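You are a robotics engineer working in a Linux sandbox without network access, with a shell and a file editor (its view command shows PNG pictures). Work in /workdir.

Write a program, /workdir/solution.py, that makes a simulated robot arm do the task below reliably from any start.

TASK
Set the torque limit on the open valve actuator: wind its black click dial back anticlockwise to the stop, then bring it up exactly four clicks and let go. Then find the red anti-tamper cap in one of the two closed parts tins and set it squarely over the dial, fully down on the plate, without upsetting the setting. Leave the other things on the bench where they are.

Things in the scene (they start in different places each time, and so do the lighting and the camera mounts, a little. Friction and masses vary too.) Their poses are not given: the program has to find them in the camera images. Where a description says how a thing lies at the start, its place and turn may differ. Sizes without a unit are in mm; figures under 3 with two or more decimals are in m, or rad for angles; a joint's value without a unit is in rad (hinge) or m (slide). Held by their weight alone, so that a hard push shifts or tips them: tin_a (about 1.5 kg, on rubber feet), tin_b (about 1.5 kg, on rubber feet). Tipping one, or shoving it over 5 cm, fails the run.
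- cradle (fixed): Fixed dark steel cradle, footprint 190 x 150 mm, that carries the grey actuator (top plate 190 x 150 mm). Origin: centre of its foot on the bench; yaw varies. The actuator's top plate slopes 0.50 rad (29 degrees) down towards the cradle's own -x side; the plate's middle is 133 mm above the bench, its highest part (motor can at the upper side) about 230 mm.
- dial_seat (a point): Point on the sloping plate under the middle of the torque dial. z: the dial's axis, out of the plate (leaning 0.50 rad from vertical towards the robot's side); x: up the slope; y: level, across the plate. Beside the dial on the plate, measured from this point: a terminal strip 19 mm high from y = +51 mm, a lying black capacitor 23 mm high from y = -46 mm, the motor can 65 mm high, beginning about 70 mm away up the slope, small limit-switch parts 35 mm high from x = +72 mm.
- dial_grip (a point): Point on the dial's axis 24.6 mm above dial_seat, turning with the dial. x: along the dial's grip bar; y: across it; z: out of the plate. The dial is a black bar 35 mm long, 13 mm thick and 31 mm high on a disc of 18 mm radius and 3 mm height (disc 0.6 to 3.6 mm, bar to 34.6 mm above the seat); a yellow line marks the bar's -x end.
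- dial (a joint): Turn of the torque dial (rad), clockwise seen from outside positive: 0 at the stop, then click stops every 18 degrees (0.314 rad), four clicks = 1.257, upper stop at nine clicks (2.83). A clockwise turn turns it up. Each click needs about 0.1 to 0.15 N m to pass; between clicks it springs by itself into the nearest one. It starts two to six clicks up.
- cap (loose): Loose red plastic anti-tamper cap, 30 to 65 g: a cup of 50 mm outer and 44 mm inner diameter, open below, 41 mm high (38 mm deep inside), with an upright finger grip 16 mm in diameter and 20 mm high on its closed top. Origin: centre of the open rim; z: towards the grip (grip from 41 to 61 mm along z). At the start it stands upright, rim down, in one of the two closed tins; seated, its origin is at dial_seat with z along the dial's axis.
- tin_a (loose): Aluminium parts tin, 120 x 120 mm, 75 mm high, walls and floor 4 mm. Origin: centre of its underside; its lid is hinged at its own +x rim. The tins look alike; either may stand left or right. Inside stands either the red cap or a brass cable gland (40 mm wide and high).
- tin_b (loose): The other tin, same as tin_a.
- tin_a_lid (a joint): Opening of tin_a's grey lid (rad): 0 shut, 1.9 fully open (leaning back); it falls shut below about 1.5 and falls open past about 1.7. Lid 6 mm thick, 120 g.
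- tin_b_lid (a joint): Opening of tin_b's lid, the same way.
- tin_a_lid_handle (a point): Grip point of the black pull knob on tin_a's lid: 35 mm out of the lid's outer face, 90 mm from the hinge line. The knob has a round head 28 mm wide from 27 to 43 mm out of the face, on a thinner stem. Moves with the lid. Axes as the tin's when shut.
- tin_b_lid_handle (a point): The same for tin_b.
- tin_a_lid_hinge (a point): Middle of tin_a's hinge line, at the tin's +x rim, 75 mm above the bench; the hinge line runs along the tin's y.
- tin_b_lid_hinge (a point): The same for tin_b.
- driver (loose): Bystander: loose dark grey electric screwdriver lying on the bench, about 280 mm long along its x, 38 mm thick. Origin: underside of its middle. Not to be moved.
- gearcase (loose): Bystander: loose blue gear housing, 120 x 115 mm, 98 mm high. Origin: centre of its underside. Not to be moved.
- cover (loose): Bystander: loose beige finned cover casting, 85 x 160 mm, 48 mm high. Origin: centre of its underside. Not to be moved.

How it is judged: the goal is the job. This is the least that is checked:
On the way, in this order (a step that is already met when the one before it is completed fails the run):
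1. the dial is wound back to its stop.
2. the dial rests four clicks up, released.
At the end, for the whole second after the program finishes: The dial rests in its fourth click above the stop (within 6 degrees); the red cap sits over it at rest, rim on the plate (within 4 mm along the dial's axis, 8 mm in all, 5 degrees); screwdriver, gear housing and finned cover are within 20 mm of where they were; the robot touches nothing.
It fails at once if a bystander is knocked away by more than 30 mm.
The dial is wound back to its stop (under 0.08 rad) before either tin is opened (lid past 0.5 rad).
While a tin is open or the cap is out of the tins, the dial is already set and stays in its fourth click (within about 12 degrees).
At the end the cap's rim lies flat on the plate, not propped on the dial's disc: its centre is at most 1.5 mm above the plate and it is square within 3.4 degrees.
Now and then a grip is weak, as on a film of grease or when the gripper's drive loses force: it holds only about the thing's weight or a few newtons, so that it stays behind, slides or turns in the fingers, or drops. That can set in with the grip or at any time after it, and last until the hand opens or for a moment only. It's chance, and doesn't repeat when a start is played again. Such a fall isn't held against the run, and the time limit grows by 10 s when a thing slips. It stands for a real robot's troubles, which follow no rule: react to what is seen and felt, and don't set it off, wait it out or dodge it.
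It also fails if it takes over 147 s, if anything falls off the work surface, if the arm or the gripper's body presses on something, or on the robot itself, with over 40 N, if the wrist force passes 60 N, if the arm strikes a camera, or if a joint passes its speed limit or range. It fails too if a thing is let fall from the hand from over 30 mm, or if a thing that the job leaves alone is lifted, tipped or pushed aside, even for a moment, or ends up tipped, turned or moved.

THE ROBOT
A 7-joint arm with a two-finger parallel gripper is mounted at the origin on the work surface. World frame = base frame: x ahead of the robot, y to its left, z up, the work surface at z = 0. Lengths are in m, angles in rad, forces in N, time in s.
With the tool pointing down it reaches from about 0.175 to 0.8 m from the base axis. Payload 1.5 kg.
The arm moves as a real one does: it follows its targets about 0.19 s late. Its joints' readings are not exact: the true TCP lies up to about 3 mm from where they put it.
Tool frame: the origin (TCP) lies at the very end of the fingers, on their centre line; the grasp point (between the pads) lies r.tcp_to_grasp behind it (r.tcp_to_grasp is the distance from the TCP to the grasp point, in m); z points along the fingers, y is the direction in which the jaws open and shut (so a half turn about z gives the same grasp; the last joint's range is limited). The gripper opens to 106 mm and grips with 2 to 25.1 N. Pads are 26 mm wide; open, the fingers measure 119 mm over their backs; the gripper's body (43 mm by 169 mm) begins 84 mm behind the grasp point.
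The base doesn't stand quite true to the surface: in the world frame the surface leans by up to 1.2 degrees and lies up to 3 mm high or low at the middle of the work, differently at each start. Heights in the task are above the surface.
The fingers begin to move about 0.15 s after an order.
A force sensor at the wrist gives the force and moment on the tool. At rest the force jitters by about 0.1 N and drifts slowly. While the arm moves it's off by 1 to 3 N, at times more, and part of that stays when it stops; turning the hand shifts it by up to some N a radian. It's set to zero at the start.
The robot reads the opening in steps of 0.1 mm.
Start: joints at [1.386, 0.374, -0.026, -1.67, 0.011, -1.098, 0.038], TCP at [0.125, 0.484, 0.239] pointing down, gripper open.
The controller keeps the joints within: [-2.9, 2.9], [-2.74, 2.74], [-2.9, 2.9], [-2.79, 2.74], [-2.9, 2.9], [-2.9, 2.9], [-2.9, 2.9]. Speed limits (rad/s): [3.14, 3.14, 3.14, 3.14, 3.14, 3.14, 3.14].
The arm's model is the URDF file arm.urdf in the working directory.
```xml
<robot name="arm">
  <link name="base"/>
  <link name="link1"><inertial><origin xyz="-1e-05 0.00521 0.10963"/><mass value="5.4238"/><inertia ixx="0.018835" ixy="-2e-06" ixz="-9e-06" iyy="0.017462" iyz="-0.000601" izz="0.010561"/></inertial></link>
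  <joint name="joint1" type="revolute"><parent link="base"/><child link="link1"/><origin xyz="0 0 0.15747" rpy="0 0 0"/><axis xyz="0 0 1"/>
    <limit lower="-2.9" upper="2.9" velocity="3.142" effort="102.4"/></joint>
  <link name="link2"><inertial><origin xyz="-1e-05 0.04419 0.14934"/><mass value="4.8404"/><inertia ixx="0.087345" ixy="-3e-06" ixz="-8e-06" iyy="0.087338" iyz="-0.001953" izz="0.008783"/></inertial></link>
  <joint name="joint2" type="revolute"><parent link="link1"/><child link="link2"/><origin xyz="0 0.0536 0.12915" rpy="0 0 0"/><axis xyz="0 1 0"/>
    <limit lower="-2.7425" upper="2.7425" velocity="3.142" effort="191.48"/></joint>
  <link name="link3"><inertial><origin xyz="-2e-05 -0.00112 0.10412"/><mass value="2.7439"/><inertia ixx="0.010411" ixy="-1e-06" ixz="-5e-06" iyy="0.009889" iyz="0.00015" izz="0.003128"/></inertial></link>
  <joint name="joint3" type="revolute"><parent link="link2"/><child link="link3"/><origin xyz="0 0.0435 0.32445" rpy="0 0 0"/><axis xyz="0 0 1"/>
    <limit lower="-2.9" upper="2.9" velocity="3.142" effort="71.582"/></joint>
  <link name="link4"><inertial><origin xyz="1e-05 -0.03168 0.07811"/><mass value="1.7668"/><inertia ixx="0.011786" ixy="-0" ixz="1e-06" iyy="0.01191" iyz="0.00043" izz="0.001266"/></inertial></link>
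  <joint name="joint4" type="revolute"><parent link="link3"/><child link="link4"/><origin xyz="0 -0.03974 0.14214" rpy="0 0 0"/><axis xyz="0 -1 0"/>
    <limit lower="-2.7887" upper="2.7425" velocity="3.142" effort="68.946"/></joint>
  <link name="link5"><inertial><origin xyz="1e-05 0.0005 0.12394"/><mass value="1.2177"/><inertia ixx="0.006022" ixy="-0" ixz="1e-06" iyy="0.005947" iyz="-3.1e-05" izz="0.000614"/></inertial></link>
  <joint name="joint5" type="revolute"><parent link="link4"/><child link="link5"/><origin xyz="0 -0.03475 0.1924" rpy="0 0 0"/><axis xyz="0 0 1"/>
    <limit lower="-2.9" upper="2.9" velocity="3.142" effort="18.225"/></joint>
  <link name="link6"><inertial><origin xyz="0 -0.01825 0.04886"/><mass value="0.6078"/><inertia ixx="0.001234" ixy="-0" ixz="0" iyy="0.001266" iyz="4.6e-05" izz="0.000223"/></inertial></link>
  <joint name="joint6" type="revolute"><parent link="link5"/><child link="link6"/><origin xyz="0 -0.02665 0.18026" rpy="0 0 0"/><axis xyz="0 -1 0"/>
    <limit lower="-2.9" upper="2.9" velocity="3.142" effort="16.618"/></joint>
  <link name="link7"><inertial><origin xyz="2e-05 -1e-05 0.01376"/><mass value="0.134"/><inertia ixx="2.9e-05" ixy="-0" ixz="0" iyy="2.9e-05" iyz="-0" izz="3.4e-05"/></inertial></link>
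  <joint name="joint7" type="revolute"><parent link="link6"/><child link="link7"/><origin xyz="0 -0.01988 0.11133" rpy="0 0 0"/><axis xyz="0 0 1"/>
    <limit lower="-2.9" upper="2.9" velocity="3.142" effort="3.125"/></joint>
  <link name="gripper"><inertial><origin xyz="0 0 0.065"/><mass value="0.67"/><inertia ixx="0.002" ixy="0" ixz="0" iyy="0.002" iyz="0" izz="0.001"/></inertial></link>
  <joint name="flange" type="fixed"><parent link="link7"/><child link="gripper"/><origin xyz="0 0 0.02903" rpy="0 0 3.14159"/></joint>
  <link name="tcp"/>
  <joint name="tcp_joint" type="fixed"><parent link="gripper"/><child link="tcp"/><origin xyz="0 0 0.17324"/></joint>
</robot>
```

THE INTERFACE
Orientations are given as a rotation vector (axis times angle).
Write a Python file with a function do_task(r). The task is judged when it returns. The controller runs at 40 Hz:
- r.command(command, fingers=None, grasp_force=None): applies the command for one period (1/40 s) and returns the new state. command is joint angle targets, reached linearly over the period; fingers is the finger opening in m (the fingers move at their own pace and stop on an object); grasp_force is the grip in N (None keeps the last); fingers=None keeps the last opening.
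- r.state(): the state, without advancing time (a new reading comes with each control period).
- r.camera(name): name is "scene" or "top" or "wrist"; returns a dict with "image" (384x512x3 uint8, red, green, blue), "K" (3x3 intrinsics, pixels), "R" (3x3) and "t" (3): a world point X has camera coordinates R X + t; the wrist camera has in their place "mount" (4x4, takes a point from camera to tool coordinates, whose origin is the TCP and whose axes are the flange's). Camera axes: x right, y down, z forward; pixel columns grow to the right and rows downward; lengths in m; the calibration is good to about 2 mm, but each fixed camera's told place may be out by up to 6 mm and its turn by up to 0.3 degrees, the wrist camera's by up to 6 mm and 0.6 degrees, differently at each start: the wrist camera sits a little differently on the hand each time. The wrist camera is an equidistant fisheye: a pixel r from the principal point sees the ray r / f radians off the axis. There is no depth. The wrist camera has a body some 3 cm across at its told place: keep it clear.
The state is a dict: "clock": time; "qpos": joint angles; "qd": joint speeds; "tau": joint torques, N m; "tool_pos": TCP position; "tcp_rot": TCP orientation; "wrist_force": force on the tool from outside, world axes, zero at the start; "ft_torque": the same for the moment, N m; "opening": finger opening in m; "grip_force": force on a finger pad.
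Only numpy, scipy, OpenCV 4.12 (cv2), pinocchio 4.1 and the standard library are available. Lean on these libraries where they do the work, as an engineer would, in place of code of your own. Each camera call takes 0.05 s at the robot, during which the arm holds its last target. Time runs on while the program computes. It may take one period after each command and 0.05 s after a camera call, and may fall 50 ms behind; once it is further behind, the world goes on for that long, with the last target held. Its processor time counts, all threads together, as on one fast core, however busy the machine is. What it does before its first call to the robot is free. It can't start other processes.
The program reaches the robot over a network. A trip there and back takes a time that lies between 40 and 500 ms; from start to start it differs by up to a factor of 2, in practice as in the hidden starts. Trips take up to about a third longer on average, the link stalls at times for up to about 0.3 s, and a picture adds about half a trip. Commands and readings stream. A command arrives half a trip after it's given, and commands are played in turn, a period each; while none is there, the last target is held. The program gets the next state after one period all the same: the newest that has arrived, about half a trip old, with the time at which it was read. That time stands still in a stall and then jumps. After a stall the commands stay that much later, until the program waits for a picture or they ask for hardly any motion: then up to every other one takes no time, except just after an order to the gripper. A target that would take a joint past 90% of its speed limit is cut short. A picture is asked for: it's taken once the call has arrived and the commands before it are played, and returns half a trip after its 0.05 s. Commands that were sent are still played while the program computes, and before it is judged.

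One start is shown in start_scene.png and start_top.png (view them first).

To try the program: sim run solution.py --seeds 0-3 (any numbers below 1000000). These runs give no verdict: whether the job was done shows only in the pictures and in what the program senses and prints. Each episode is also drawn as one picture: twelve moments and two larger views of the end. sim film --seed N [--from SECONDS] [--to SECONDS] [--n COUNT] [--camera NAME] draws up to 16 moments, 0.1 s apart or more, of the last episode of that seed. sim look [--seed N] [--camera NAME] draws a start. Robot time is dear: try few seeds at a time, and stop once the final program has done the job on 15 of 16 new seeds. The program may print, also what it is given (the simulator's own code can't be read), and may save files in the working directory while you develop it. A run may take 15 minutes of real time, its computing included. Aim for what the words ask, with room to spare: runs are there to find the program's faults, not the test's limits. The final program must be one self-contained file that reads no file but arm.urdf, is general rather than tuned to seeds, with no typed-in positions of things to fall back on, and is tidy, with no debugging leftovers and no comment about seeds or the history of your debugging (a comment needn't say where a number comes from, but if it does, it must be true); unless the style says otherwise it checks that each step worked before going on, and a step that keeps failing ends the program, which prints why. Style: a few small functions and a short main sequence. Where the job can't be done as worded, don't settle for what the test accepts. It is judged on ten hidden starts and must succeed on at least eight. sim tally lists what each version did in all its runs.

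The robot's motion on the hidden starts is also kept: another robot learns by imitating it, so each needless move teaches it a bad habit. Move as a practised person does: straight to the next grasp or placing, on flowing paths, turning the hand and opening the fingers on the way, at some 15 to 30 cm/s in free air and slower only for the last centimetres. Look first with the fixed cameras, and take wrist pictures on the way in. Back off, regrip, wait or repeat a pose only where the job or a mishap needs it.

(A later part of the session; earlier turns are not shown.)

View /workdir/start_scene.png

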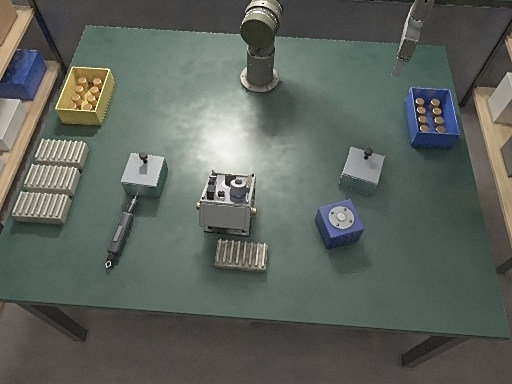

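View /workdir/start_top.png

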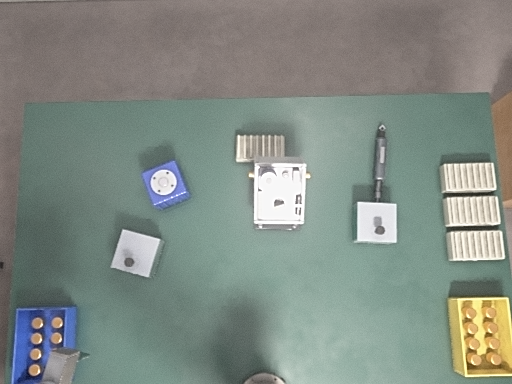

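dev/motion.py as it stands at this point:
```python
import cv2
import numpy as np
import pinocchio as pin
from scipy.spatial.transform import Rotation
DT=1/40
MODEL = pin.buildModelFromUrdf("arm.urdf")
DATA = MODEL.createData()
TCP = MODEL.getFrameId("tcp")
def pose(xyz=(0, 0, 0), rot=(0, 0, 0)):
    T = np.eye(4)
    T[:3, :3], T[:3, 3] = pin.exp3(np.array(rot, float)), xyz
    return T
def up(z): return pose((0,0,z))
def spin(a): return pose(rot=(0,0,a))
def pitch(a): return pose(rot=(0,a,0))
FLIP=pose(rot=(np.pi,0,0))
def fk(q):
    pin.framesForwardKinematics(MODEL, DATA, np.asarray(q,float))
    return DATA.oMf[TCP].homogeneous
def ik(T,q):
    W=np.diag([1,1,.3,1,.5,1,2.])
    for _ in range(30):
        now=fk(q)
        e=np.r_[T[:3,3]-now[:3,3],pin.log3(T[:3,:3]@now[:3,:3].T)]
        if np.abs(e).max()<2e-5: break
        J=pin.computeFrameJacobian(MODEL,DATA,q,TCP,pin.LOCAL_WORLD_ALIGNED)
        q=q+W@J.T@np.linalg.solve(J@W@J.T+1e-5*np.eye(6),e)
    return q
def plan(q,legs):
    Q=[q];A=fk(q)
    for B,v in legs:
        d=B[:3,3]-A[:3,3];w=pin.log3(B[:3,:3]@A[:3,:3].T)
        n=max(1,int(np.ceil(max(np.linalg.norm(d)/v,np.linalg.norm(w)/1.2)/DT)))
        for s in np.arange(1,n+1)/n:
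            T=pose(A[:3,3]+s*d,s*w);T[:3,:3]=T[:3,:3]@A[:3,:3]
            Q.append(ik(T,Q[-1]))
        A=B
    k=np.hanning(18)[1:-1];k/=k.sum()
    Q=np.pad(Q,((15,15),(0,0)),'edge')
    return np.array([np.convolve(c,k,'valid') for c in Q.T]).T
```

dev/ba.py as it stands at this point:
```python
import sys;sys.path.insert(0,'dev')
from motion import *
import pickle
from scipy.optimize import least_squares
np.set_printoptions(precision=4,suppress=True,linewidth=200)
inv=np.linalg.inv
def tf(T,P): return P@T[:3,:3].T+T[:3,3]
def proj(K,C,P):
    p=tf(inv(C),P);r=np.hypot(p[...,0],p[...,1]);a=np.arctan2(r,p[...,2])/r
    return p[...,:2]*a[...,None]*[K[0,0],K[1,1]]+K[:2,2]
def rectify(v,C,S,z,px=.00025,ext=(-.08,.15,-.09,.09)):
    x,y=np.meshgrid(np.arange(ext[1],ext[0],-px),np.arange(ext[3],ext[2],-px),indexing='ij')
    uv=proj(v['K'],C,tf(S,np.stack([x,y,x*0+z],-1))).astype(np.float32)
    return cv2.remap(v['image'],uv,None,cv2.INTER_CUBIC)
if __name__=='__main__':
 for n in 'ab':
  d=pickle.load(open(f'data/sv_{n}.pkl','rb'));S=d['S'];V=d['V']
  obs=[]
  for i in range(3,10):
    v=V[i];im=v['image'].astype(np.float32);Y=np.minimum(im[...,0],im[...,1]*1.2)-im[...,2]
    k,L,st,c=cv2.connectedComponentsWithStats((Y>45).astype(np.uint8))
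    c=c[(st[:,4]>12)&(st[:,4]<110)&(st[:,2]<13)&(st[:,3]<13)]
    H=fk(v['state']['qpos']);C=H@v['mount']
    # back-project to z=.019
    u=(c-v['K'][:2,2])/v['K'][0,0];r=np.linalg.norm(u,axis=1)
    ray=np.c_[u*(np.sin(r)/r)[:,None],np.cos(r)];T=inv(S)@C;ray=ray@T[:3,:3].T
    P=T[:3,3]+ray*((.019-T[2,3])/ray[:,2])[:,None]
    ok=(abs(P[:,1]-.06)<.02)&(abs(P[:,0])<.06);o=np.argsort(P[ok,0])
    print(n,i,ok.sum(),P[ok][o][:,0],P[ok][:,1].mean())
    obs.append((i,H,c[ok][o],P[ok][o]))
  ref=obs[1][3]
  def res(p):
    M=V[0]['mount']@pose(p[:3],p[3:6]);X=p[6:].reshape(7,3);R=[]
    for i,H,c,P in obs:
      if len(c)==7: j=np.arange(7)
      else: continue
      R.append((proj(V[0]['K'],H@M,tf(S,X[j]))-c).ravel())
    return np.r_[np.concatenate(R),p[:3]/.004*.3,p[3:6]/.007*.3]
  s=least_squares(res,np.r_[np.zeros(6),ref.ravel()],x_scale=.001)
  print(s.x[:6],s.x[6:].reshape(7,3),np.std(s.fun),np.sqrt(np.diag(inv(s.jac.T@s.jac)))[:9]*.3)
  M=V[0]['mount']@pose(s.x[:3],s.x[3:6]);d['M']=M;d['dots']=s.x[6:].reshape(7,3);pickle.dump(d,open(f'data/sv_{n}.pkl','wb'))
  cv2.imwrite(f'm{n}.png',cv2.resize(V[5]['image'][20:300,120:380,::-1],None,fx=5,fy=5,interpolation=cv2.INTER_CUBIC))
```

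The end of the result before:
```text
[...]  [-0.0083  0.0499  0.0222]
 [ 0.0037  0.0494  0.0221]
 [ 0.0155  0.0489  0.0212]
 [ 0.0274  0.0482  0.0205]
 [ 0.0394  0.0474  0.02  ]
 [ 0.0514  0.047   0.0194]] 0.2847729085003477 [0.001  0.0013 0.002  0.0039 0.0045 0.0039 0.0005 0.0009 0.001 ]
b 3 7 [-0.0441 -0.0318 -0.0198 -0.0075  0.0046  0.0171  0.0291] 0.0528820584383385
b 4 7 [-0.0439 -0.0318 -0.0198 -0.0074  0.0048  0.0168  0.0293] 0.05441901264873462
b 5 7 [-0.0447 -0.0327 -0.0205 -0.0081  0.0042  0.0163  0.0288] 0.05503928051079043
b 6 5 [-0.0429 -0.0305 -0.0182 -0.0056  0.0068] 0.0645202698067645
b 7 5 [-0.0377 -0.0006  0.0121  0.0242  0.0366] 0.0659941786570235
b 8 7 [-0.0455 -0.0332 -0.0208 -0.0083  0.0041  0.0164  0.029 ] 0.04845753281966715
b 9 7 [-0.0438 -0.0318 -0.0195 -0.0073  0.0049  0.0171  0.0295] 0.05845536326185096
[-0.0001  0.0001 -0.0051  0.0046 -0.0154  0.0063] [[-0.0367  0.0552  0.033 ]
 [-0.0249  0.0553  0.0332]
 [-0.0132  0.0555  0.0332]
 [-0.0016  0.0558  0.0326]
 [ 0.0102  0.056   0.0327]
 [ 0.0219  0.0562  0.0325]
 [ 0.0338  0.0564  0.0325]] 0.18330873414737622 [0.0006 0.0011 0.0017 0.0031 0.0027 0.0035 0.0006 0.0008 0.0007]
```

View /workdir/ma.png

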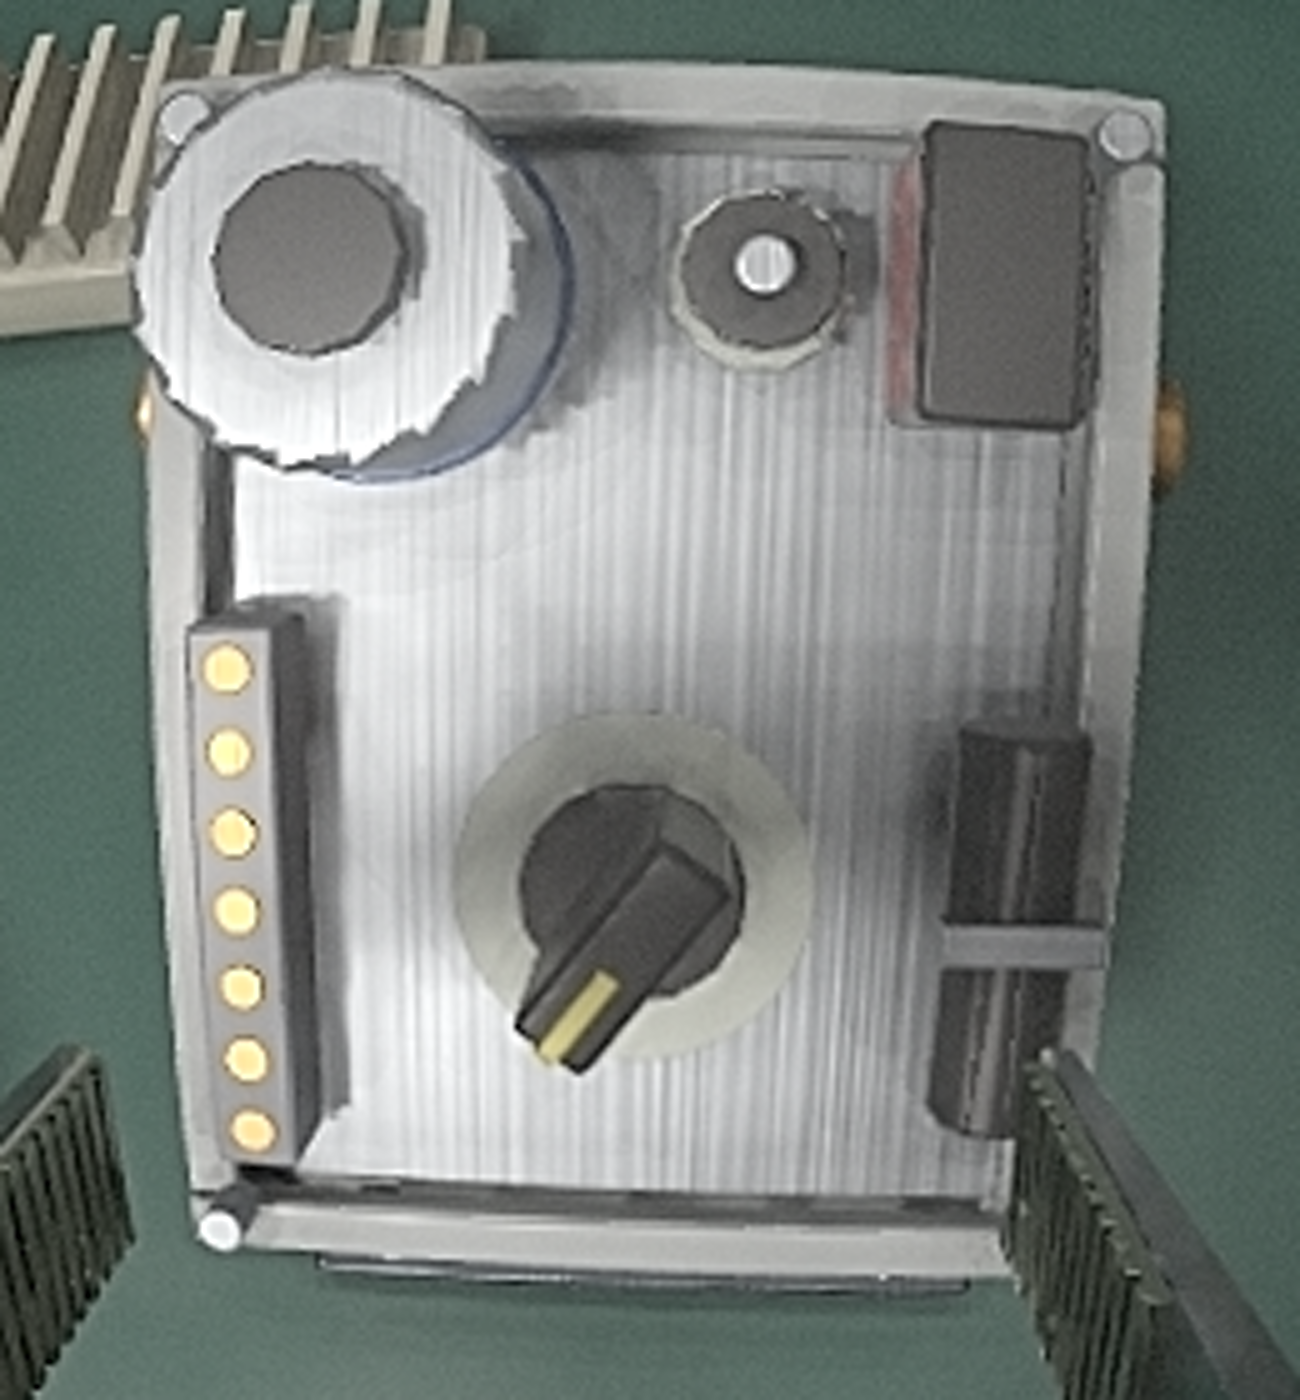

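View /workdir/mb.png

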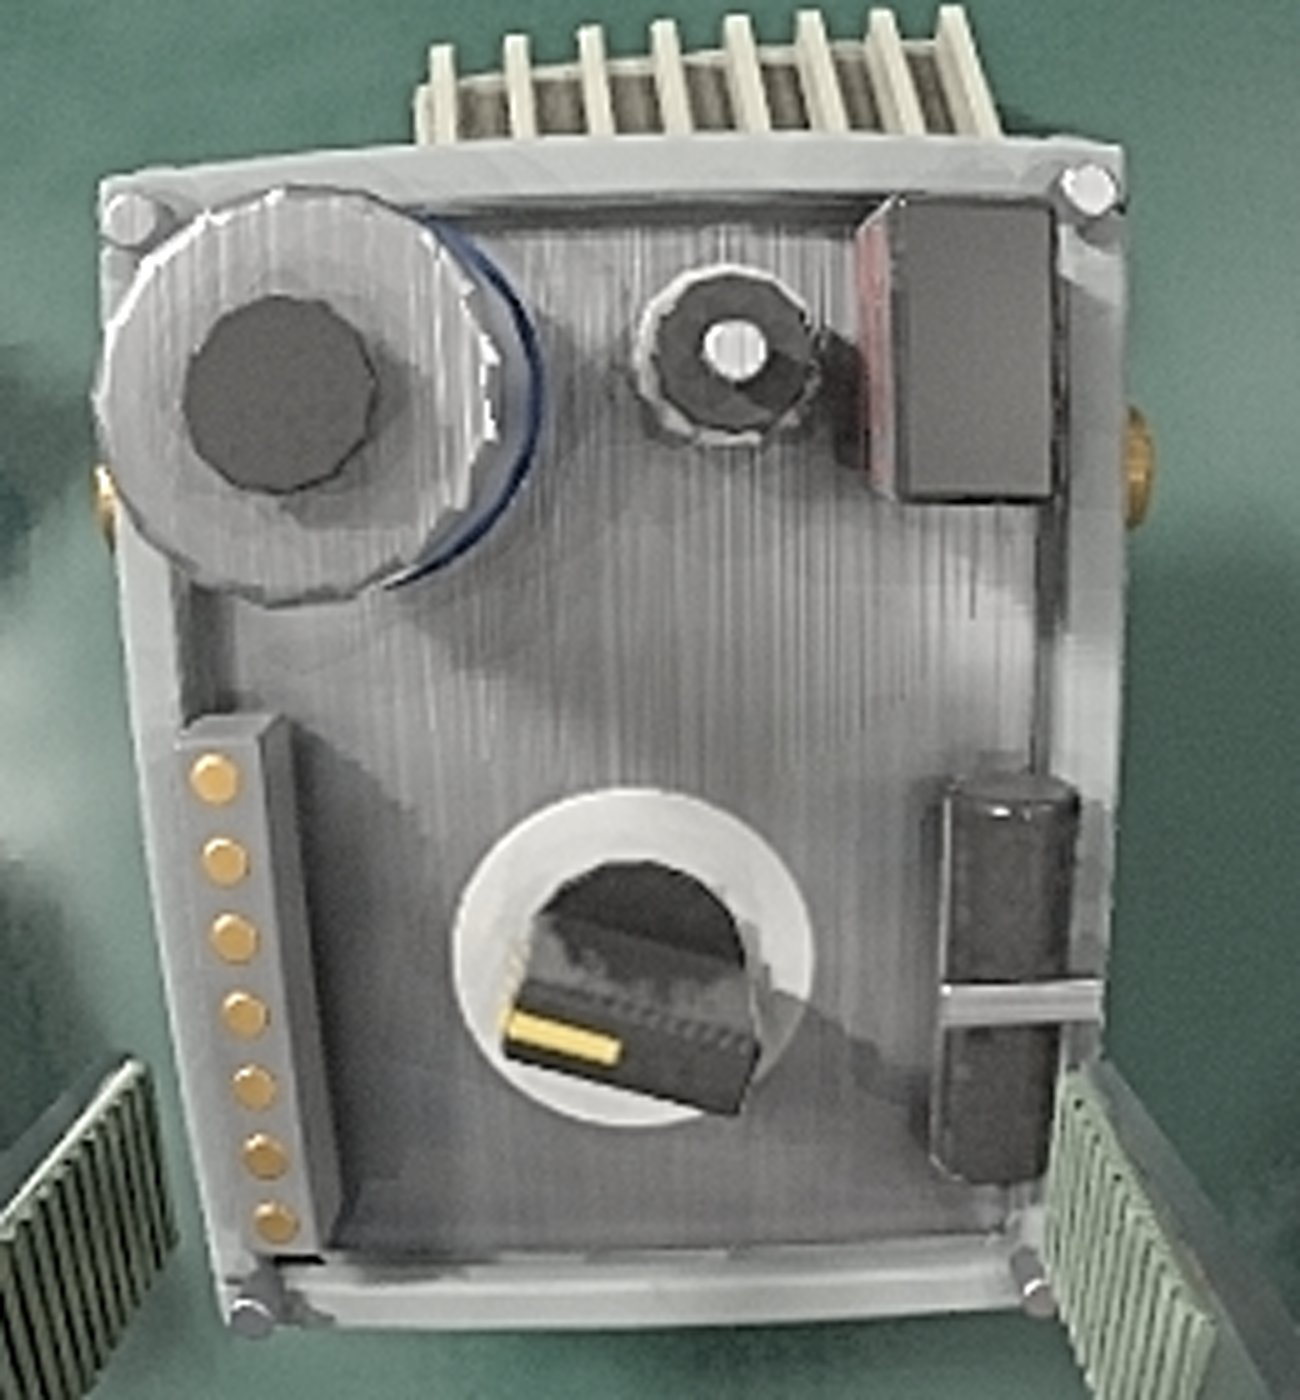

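```bash
cd /workdir; cat > dev/vis.py <<'E'
import sys;sys.path.insert(0,'dev')
from motion import *
from ba import tf,proj,inv,rectify
from scipy.optimize import least_squares
import pickle
def line(a,b,n):
    a,b=np.array(a,float),np.array(b,float)
    p=a+np.outer((np.arange(n)+.5)/n,b-a)
    return np.stack([p,p+(b-a)*1e-3],1)
def ring(x,y,z,r,n,a0=0,a1=2*np.pi):
    a=a0+(a1-a0)*((np.arange(n)+.5)/n)[:,None]+[0,1e-3]
    return np.stack([x+r*np.cos(a),y+r*np.sin(a),z+0*a],-1)
def rect(x0,x1,y0,y1,z,n):
    c=[(x0,y0,z),(x1,y0,z),(x1,y1,z),(x0,y1,z)]
    return np.vstack([line(c[i-1],c[i],n) for i in range(4)])
def normals(uv):
    t=uv[:,1]-uv[:,0];t/=np.linalg.norm(t,axis=1)[:,None]
    return uv[:,0],t[:,::-1]*[1,-1]
def edges(im,uv,reach):
    p,n=normals(uv)
    s=np.arange(-reach-.5,reach+.6,.25)
    xy=(p[:,None]+s[:,None]*n[:,None]).astype(np.float32)
    pr=cv2.remap(im,xy,None,cv2.INTER_CUBIC,borderMode=cv2.BORDER_REPLICATE)
    g=np.linalg.norm(pr[:,4:]-pr[:,:-4],axis=2);s=s[2:-2]
    k=(g*np.exp(-.5*(s/reach)**2)).argmax(1)
    st=g[np.arange(len(k)),k]
    w=np.clip(st/20,0,1)*(k>0)*(k<len(s)-1)*(p>2).all(1)*(p<[509,381]).all(1)
    return p+s[k,None]*n,n,w
def prep(v): return cv2.GaussianBlur(v['image'].astype(np.float32),(0,0),.7)
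def draw(im,uv,k=4):
    o=cv2.resize(im[...,::-1],None,fx=k,fy=k,interpolation=cv2.INTER_CUBIC)
    for p in uv[:,0]: cv2.circle(o,tuple(np.round((p+.5)*k-.5).astype(int).tolist()),2,(0,0,255),-1)
    return o
def back(v,C,S,uv,z):
    u=(np.atleast_2d(uv)-v['K'][:2,2])/v['K'][0,0];r=np.linalg.norm(u,axis=1)
    ray=np.c_[u*(np.sin(r)/r)[:,None],np.cos(r)];T=inv(S)@C;ray=ray@T[:3,:3].T
    return T[:3,3]+ray*((z-T[2,3])/ray[:,2])[:,None]
E
cat > dev/t1.py <<'E'
from vis import *
d=pickle.load(open('data/sv_b.pkl','rb'));V=d['V'];M=d['M']
S=d['S']@up(.0135)@spin(.017)
C=lambda i:fk(V[i]['state']['qpos'])@M
c=back(V[5],C(5),S,[633/5+119.6,957/5+19.6],0)[0];S=S@pose(c);print(c,S)
P=lambda *a:np.array(a).reshape(-1,2)/5+[119.6,19.6]
for name,p,z in [('rim',P(103,180,1122,147,225,1325,1100,1000),.008),('hub',P(282,393,185,393),.065),('box',P(900,200,1055,205,900,498,1052,498),.035),('cam',P(735,350,735,270),.03),('ring',P(455,957,815,957),0),('dots',P(213,778,275,1220),.019),('cap',P(940,985,1100,1020),.023),('yel',P(508,1020,620,1052),.0346)]:
  print(name,back(V[5],C(5),S,p,z).round(4).tolist())
print(inv(S)@d['S'])
for i,zs in ((0,0),):
  cv2.imwrite('m.png',np.vstack([np.hstack([rectify(V[i],C(i),S,z,px=.0004)[...,::-1] for i in (5,6,8,9)]) for z in (.008,.035,.065)]))
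E
python3 dev/t1.py
```

View /workdir/m.png

```text
[ 0.0005 -0.0008  0.    ] [[ 0.8754 -0.0672 -0.4788  0.565 ]
 [ 0.0629  0.9977 -0.0251  0.    ]
 [ 0.4794 -0.0081  0.8776  0.1259]
 [ 0.      0.      0.      1.    ]]
rim [[0.122, 0.0727, 0.008], [0.1201, -0.0726, 0.008], [-0.0641, 0.0733, 0.008], [-0.0061, -0.0715, 0.008]]
hub [[0.0849, 0.0298, 0.065], [0.0859, 0.0404, 0.065]]
box [[0.1069, -0.0372, 0.035], [0.1068, -0.0562, 0.035], [0.0704, -0.0364, 0.035], [0.0704, -0.0553, 0.035]]
cam [[0.0888, -0.0171, 0.03], [0.0989, -0.0173, 0.03]]
ring [[0.0005, 0.0278, 0.0], [-0.0007, -0.028, 0.0]]
dots [[0.0345, 0.0572, 0.019], [-0.0361, 0.0568, 0.019]]
cap [[0.0031, -0.044, 0.023], [-0.0031, -0.0675, 0.023]]
yel [[0.004, 0.0147, 0.0346], [-0.0008, 0.0001, 0.0346]]
[[ 0.9999  0.017  -0.     -0.0005]
 [-0.017   0.9999 -0.      0.0008]
 [ 0.      0.      1.     -0.0135]
 [ 0.      0.      0.      1.    ]]
```

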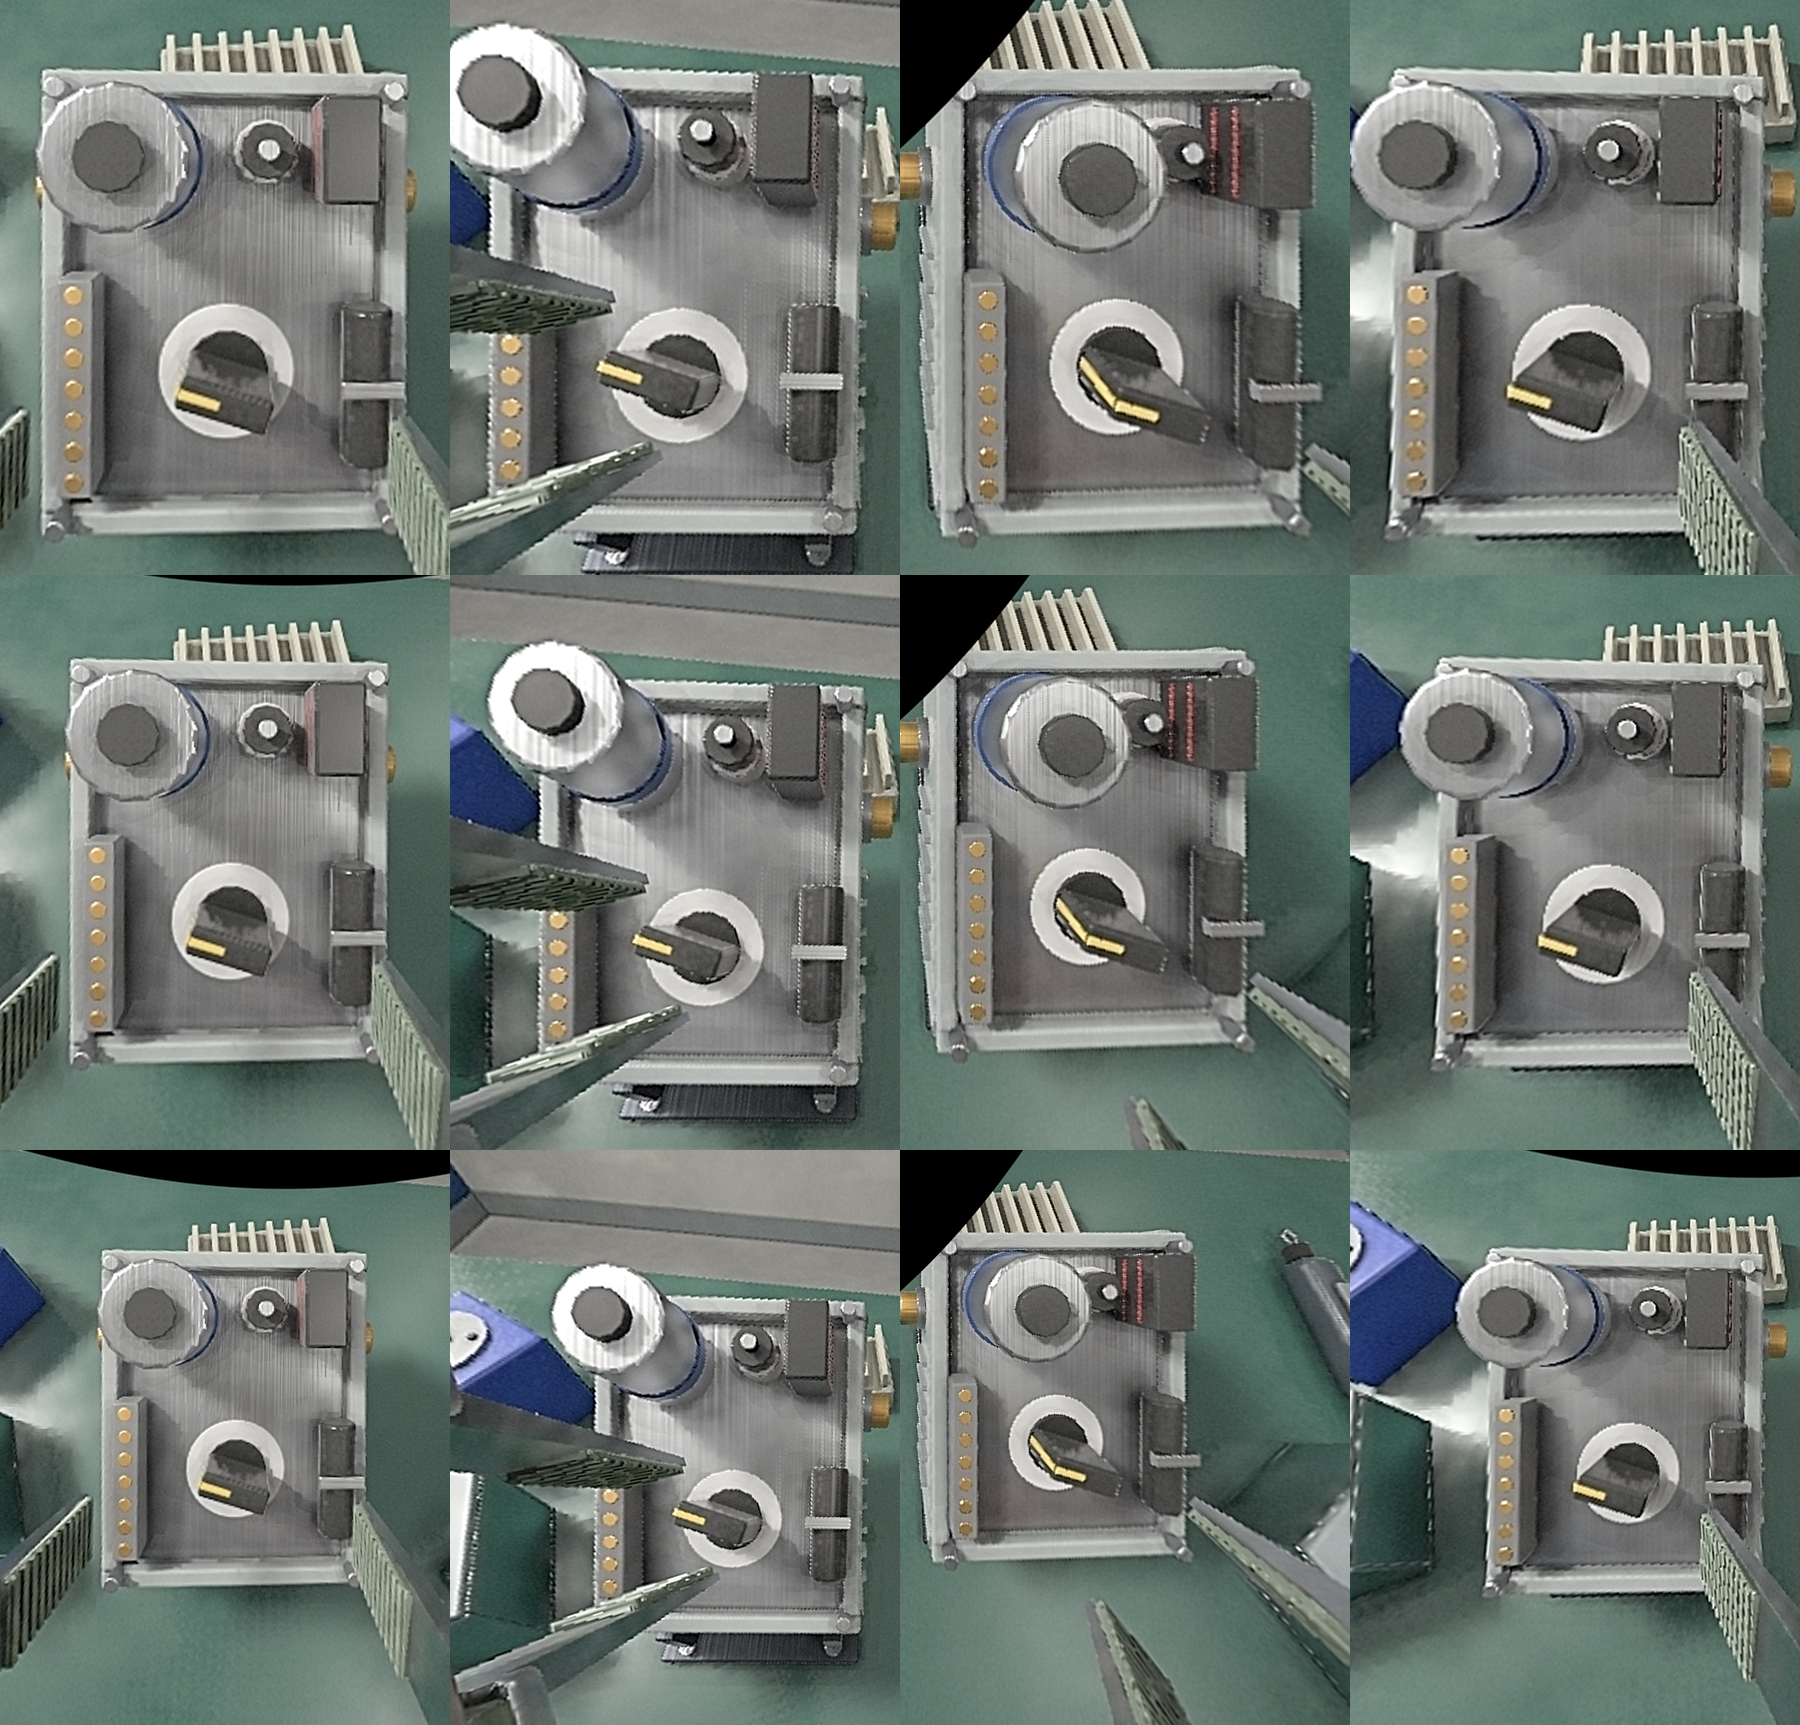

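```bash
cd /workdir; cat > dev/t2.py <<'E'
from vis import *
np.set_printoptions(precision=4,suppress=True,linewidth=200)
names='rx rz ringr dx dy dz dp dr hx hy hz hr bx0 bx1 by0 by1 bz cx cy cz cr discr yx0 yx1 yw barz'.split()
g0=np.array([-.065,.006,.0285,0,.058,.019,.012,.0033,.087,.031,.065,.011,.072,.109,-.057,-.037,.035,.09,-.017,.04,.003,.018,-.0165,0,.0017,.0346])
def model(g,th):
    rx,rz,ringr,dx,dy,dz,dp,dr,hx,hy,hz,hr,bx0,bx1,by0,by1,bz,cx,cy,cz,cr,discr,yx0,yx1,yw,barz=g
    bar=np.vstack([line((yx0,s*yw,barz),(yx1,s*yw,barz),5) for s in(1,-1)]+[line((yx1,-yw/2,barz),(yx1,yw/2,barz),2),rect(-.0175,.0175,-.0065,.0065,barz,4)])
    return np.vstack([rect(rx,rx+.19,-.075,.075,rz,16),ring(0,0,0,ringr,32),*[ring(dx+k*dp,dy,dz,dr,6) for k in range(-3,4)],ring(hx,hy,hz,hr,14),rect(bx0,bx1,by0,by1,bz,4),ring(cx,cy,cz,cr,8),ring(0,0,.0036,discr,20),tf(spin(-th),bar)])
views=[]
for n,th in(('a',.628),('b',1.885)):
    d=pickle.load(open(f'data/sv_{n}.pkl','rb'));V=d['V'];M=d['M'];D=d['dots']
    S=d['S']@pose(D[3])@spin(np.arctan2(*(D[6]-D[0])[[1,0]]))@pitch(.04*(n=='a'))@pose((0,-.057,-.019))
    for i in range(3,10):
        H=fk(V[i]['state']['qpos']);views.append(dict(n=n,i=i,H=H,v=V[i],im=prep(V[i]),C=inv(S)@H@M,th=th,S=S))
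K=views[0]['v']['K']
def pr(C,P,c=(0,0)):
    uv=proj(K,C,P)-K[:2,2];r2=(uv**2).sum(-1,keepdims=True)/297**2
    return uv*(1+c[0]+c[1]*r2)+K[:2,2]
g=g0.copy();cc=np.zeros(2)
for v in views:
  for reach in(8,6,4,3,2):
    m=model(g,v['th']);t,n,w=edges(v['im'],pr(v['C'],m),reach)
    s=least_squares(lambda x:np.r_[w*((pr(pose(x[:3],x[3:])@v['C'],m[:,0])-t)*n).sum(1),x/([.005]*3+[.02]*3)],np.zeros(6),loss='cauchy',f_scale=reach/4,x_scale=.001)
    v['C']=pose(s.x[:3],s.x[3:])@v['C']
for reach in(4,3,2,2,1.5,1.5):
    E=[edges(v['im'],pr(v['C'],model(g,v['th']),cc),reach) for v in views];N=len(g)
    def res(x):
        ms={th:model(x[:N],th)[:,0] for th in(.628,1.885)}
        return np.concatenate([w*((pr(pose(y[:3],y[3:])@v['C'],ms[v['th']],x[N:N+2])-t)*n).sum(1) for v,(t,n,w),y in zip(views,E,x[N+2:].reshape(-1,6))]+[(x[:N]-g0)/.01,x[N:N+2]/.02])
    s=least_squares(res,np.r_[g,cc,np.zeros(6*len(views))],loss='cauchy',f_scale=reach/5,x_scale=.001,max_nfev=15)
    g=s.x[:N];cc=s.x[N:N+2]
    for v,y in zip(views,s.x[N+2:].reshape(-1,6)): v['C']=pose(y[:3],y[3:])@v['C']
    print(np.median(abs(s.fun)),cc)
print({k:round(float(x)*1e3,1) for k,x in zip(names,g)})
cv2.imwrite('m.png',np.vstack([np.hstack([draw(views[j]['v']['image'],pr(views[j]['C'],model(g,views[j]['th']),cc),3)[:900,200:1200] for j in r]) for r in((1,3),(9,12))]))
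for n in 'ab':
    W=[v for v in views if v['n']==n]
    def res(x):
        M=W[0]['v']['mount']@pose(x[:3],x[3:6]);S=W[0]['S']@pose(x[6:9],x[9:12]);R=[]
        for v in W:
            e=inv(S)@v['H']@M@inv(v['C']);R.append(np.r_[e[:3,3]*x[12]*0+e[:3,3],pin.log3(e[:3,:3])*.1])
        return np.concatenate(R)*1e3
    s=least_squares(res,np.zeros(13));print(n,s.x,'\n',s.fun.reshape(-1,6).round(2));print(W[0]['S']@pose(s.x[6:9],s.x[9:12]))
    d=pickle.load(open(f'data/sv_{n}.pkl','rb'));d['M2']=W[0]['v']['mount']@pose(s.x[:3],s.x[3:6]);d['S2']=W[0]['S']@pose(s.x[6:9],s.x[9:12]);pickle.dump(d,open(f'data/sv_{n}.pkl','wb'))
E
time python3 dev/t2.py
```

View /workdir/m.png

```text
0.2821705116724092 [-0.001   0.0022]
0.2542579136203328 [ 0.0036 -0.0003]
0.23257507611583994 [ 0.0014 -0.0004]
0.23626293538938586 [ 0.0019 -0.0033]
0.21964026335140002 [ 0.0024 -0.0032]
0.22621545495113551 [ 0.0017 -0.0026]
{'rx': -64.8, 'rz': 5.6, 'ringr': 28.5, 'dx': 0.0, 'dy': 58.3, 'dz': 18.2, 'dp': 12.1, 'dr': 3.2, 'hx': 88.0, 'hy': 34.0, 'hz': 63.6, 'hr': 10.7, 'bx0': 72.1, 'bx1': 112.1, 'by0': -57.0, 'by1': -35.4, 'bz': 31.8, 'cx': 91.5, 'cy': -15.6, 'cz': 38.6, 'cr': 3.4, 'discr': 17.7, 'yx0': -16.5, 'yx1': -2.0, 'yw': 1.6, 'barz': 35.0}
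a [ 0.0029 -0.0017 -0.0048  0.0014 -0.0014  0.0061 -0.0017  0.0006  0.0055 -0.0183 -0.0217  0.0071  0.    ] 
 [[ 0.05 -1.2  -1.1   0.06 -0.39  0.25]
 [-0.23  0.84 -0.47  0.21  0.04  0.4 ]
 [ 0.05  0.48 -0.61  0.15 -0.12  0.41]
 [ 0.47 -0.01  1.14  0.09 -0.09 -1.29]
 [-0.37  0.09  1.4  -0.38  0.05 -1.39]
 [-0.35 -0.04  0.27 -0.75  0.45  2.04]
 [ 0.38 -0.16 -0.63  0.62  0.06 -0.43]]
[[ 0.8682  0.2002 -0.4541  0.4947]
 [-0.1792  0.9797  0.0894 -0.0177]
 [ 0.4628  0.0037  0.8864  0.1257]
 [ 0.      0.      0.      1.    ]]
b [-0.0017 -0.0032 -0.0065  0.0007 -0.0071 -0.0018  0.0012  0.0001 -0.0039  0.034  -0.0048  0.0035  0.    ] 
 [[-0.16 -0.83 -0.51  0.03 -0.24  0.  ]
 [ 0.21  0.02 -0.71  0.39  0.05  0.32]
 [-0.01 -0.05 -0.02  0.09  0.06  0.36]
 [-0.39  0.18  0.41 -0.15 -0.17 -0.98]
 [ 0.45 -0.06  0.82 -0.21 -0.25 -0.83]
 [-0.22  0.54  0.09 -0.26  0.25  1.47]
 [ 0.12  0.21 -0.09  0.11  0.3  -0.34]]
[[ 0.8728 -0.086  -0.4804  0.5668]
 [ 0.0655  0.9961 -0.0593 -0.0001]
 [ 0.4836  0.0203  0.875   0.1226]
 [ 0.      0.      0.      1.    ]]

real	0m12.646s
user	0m33.685s
sys	0m0.220s
```

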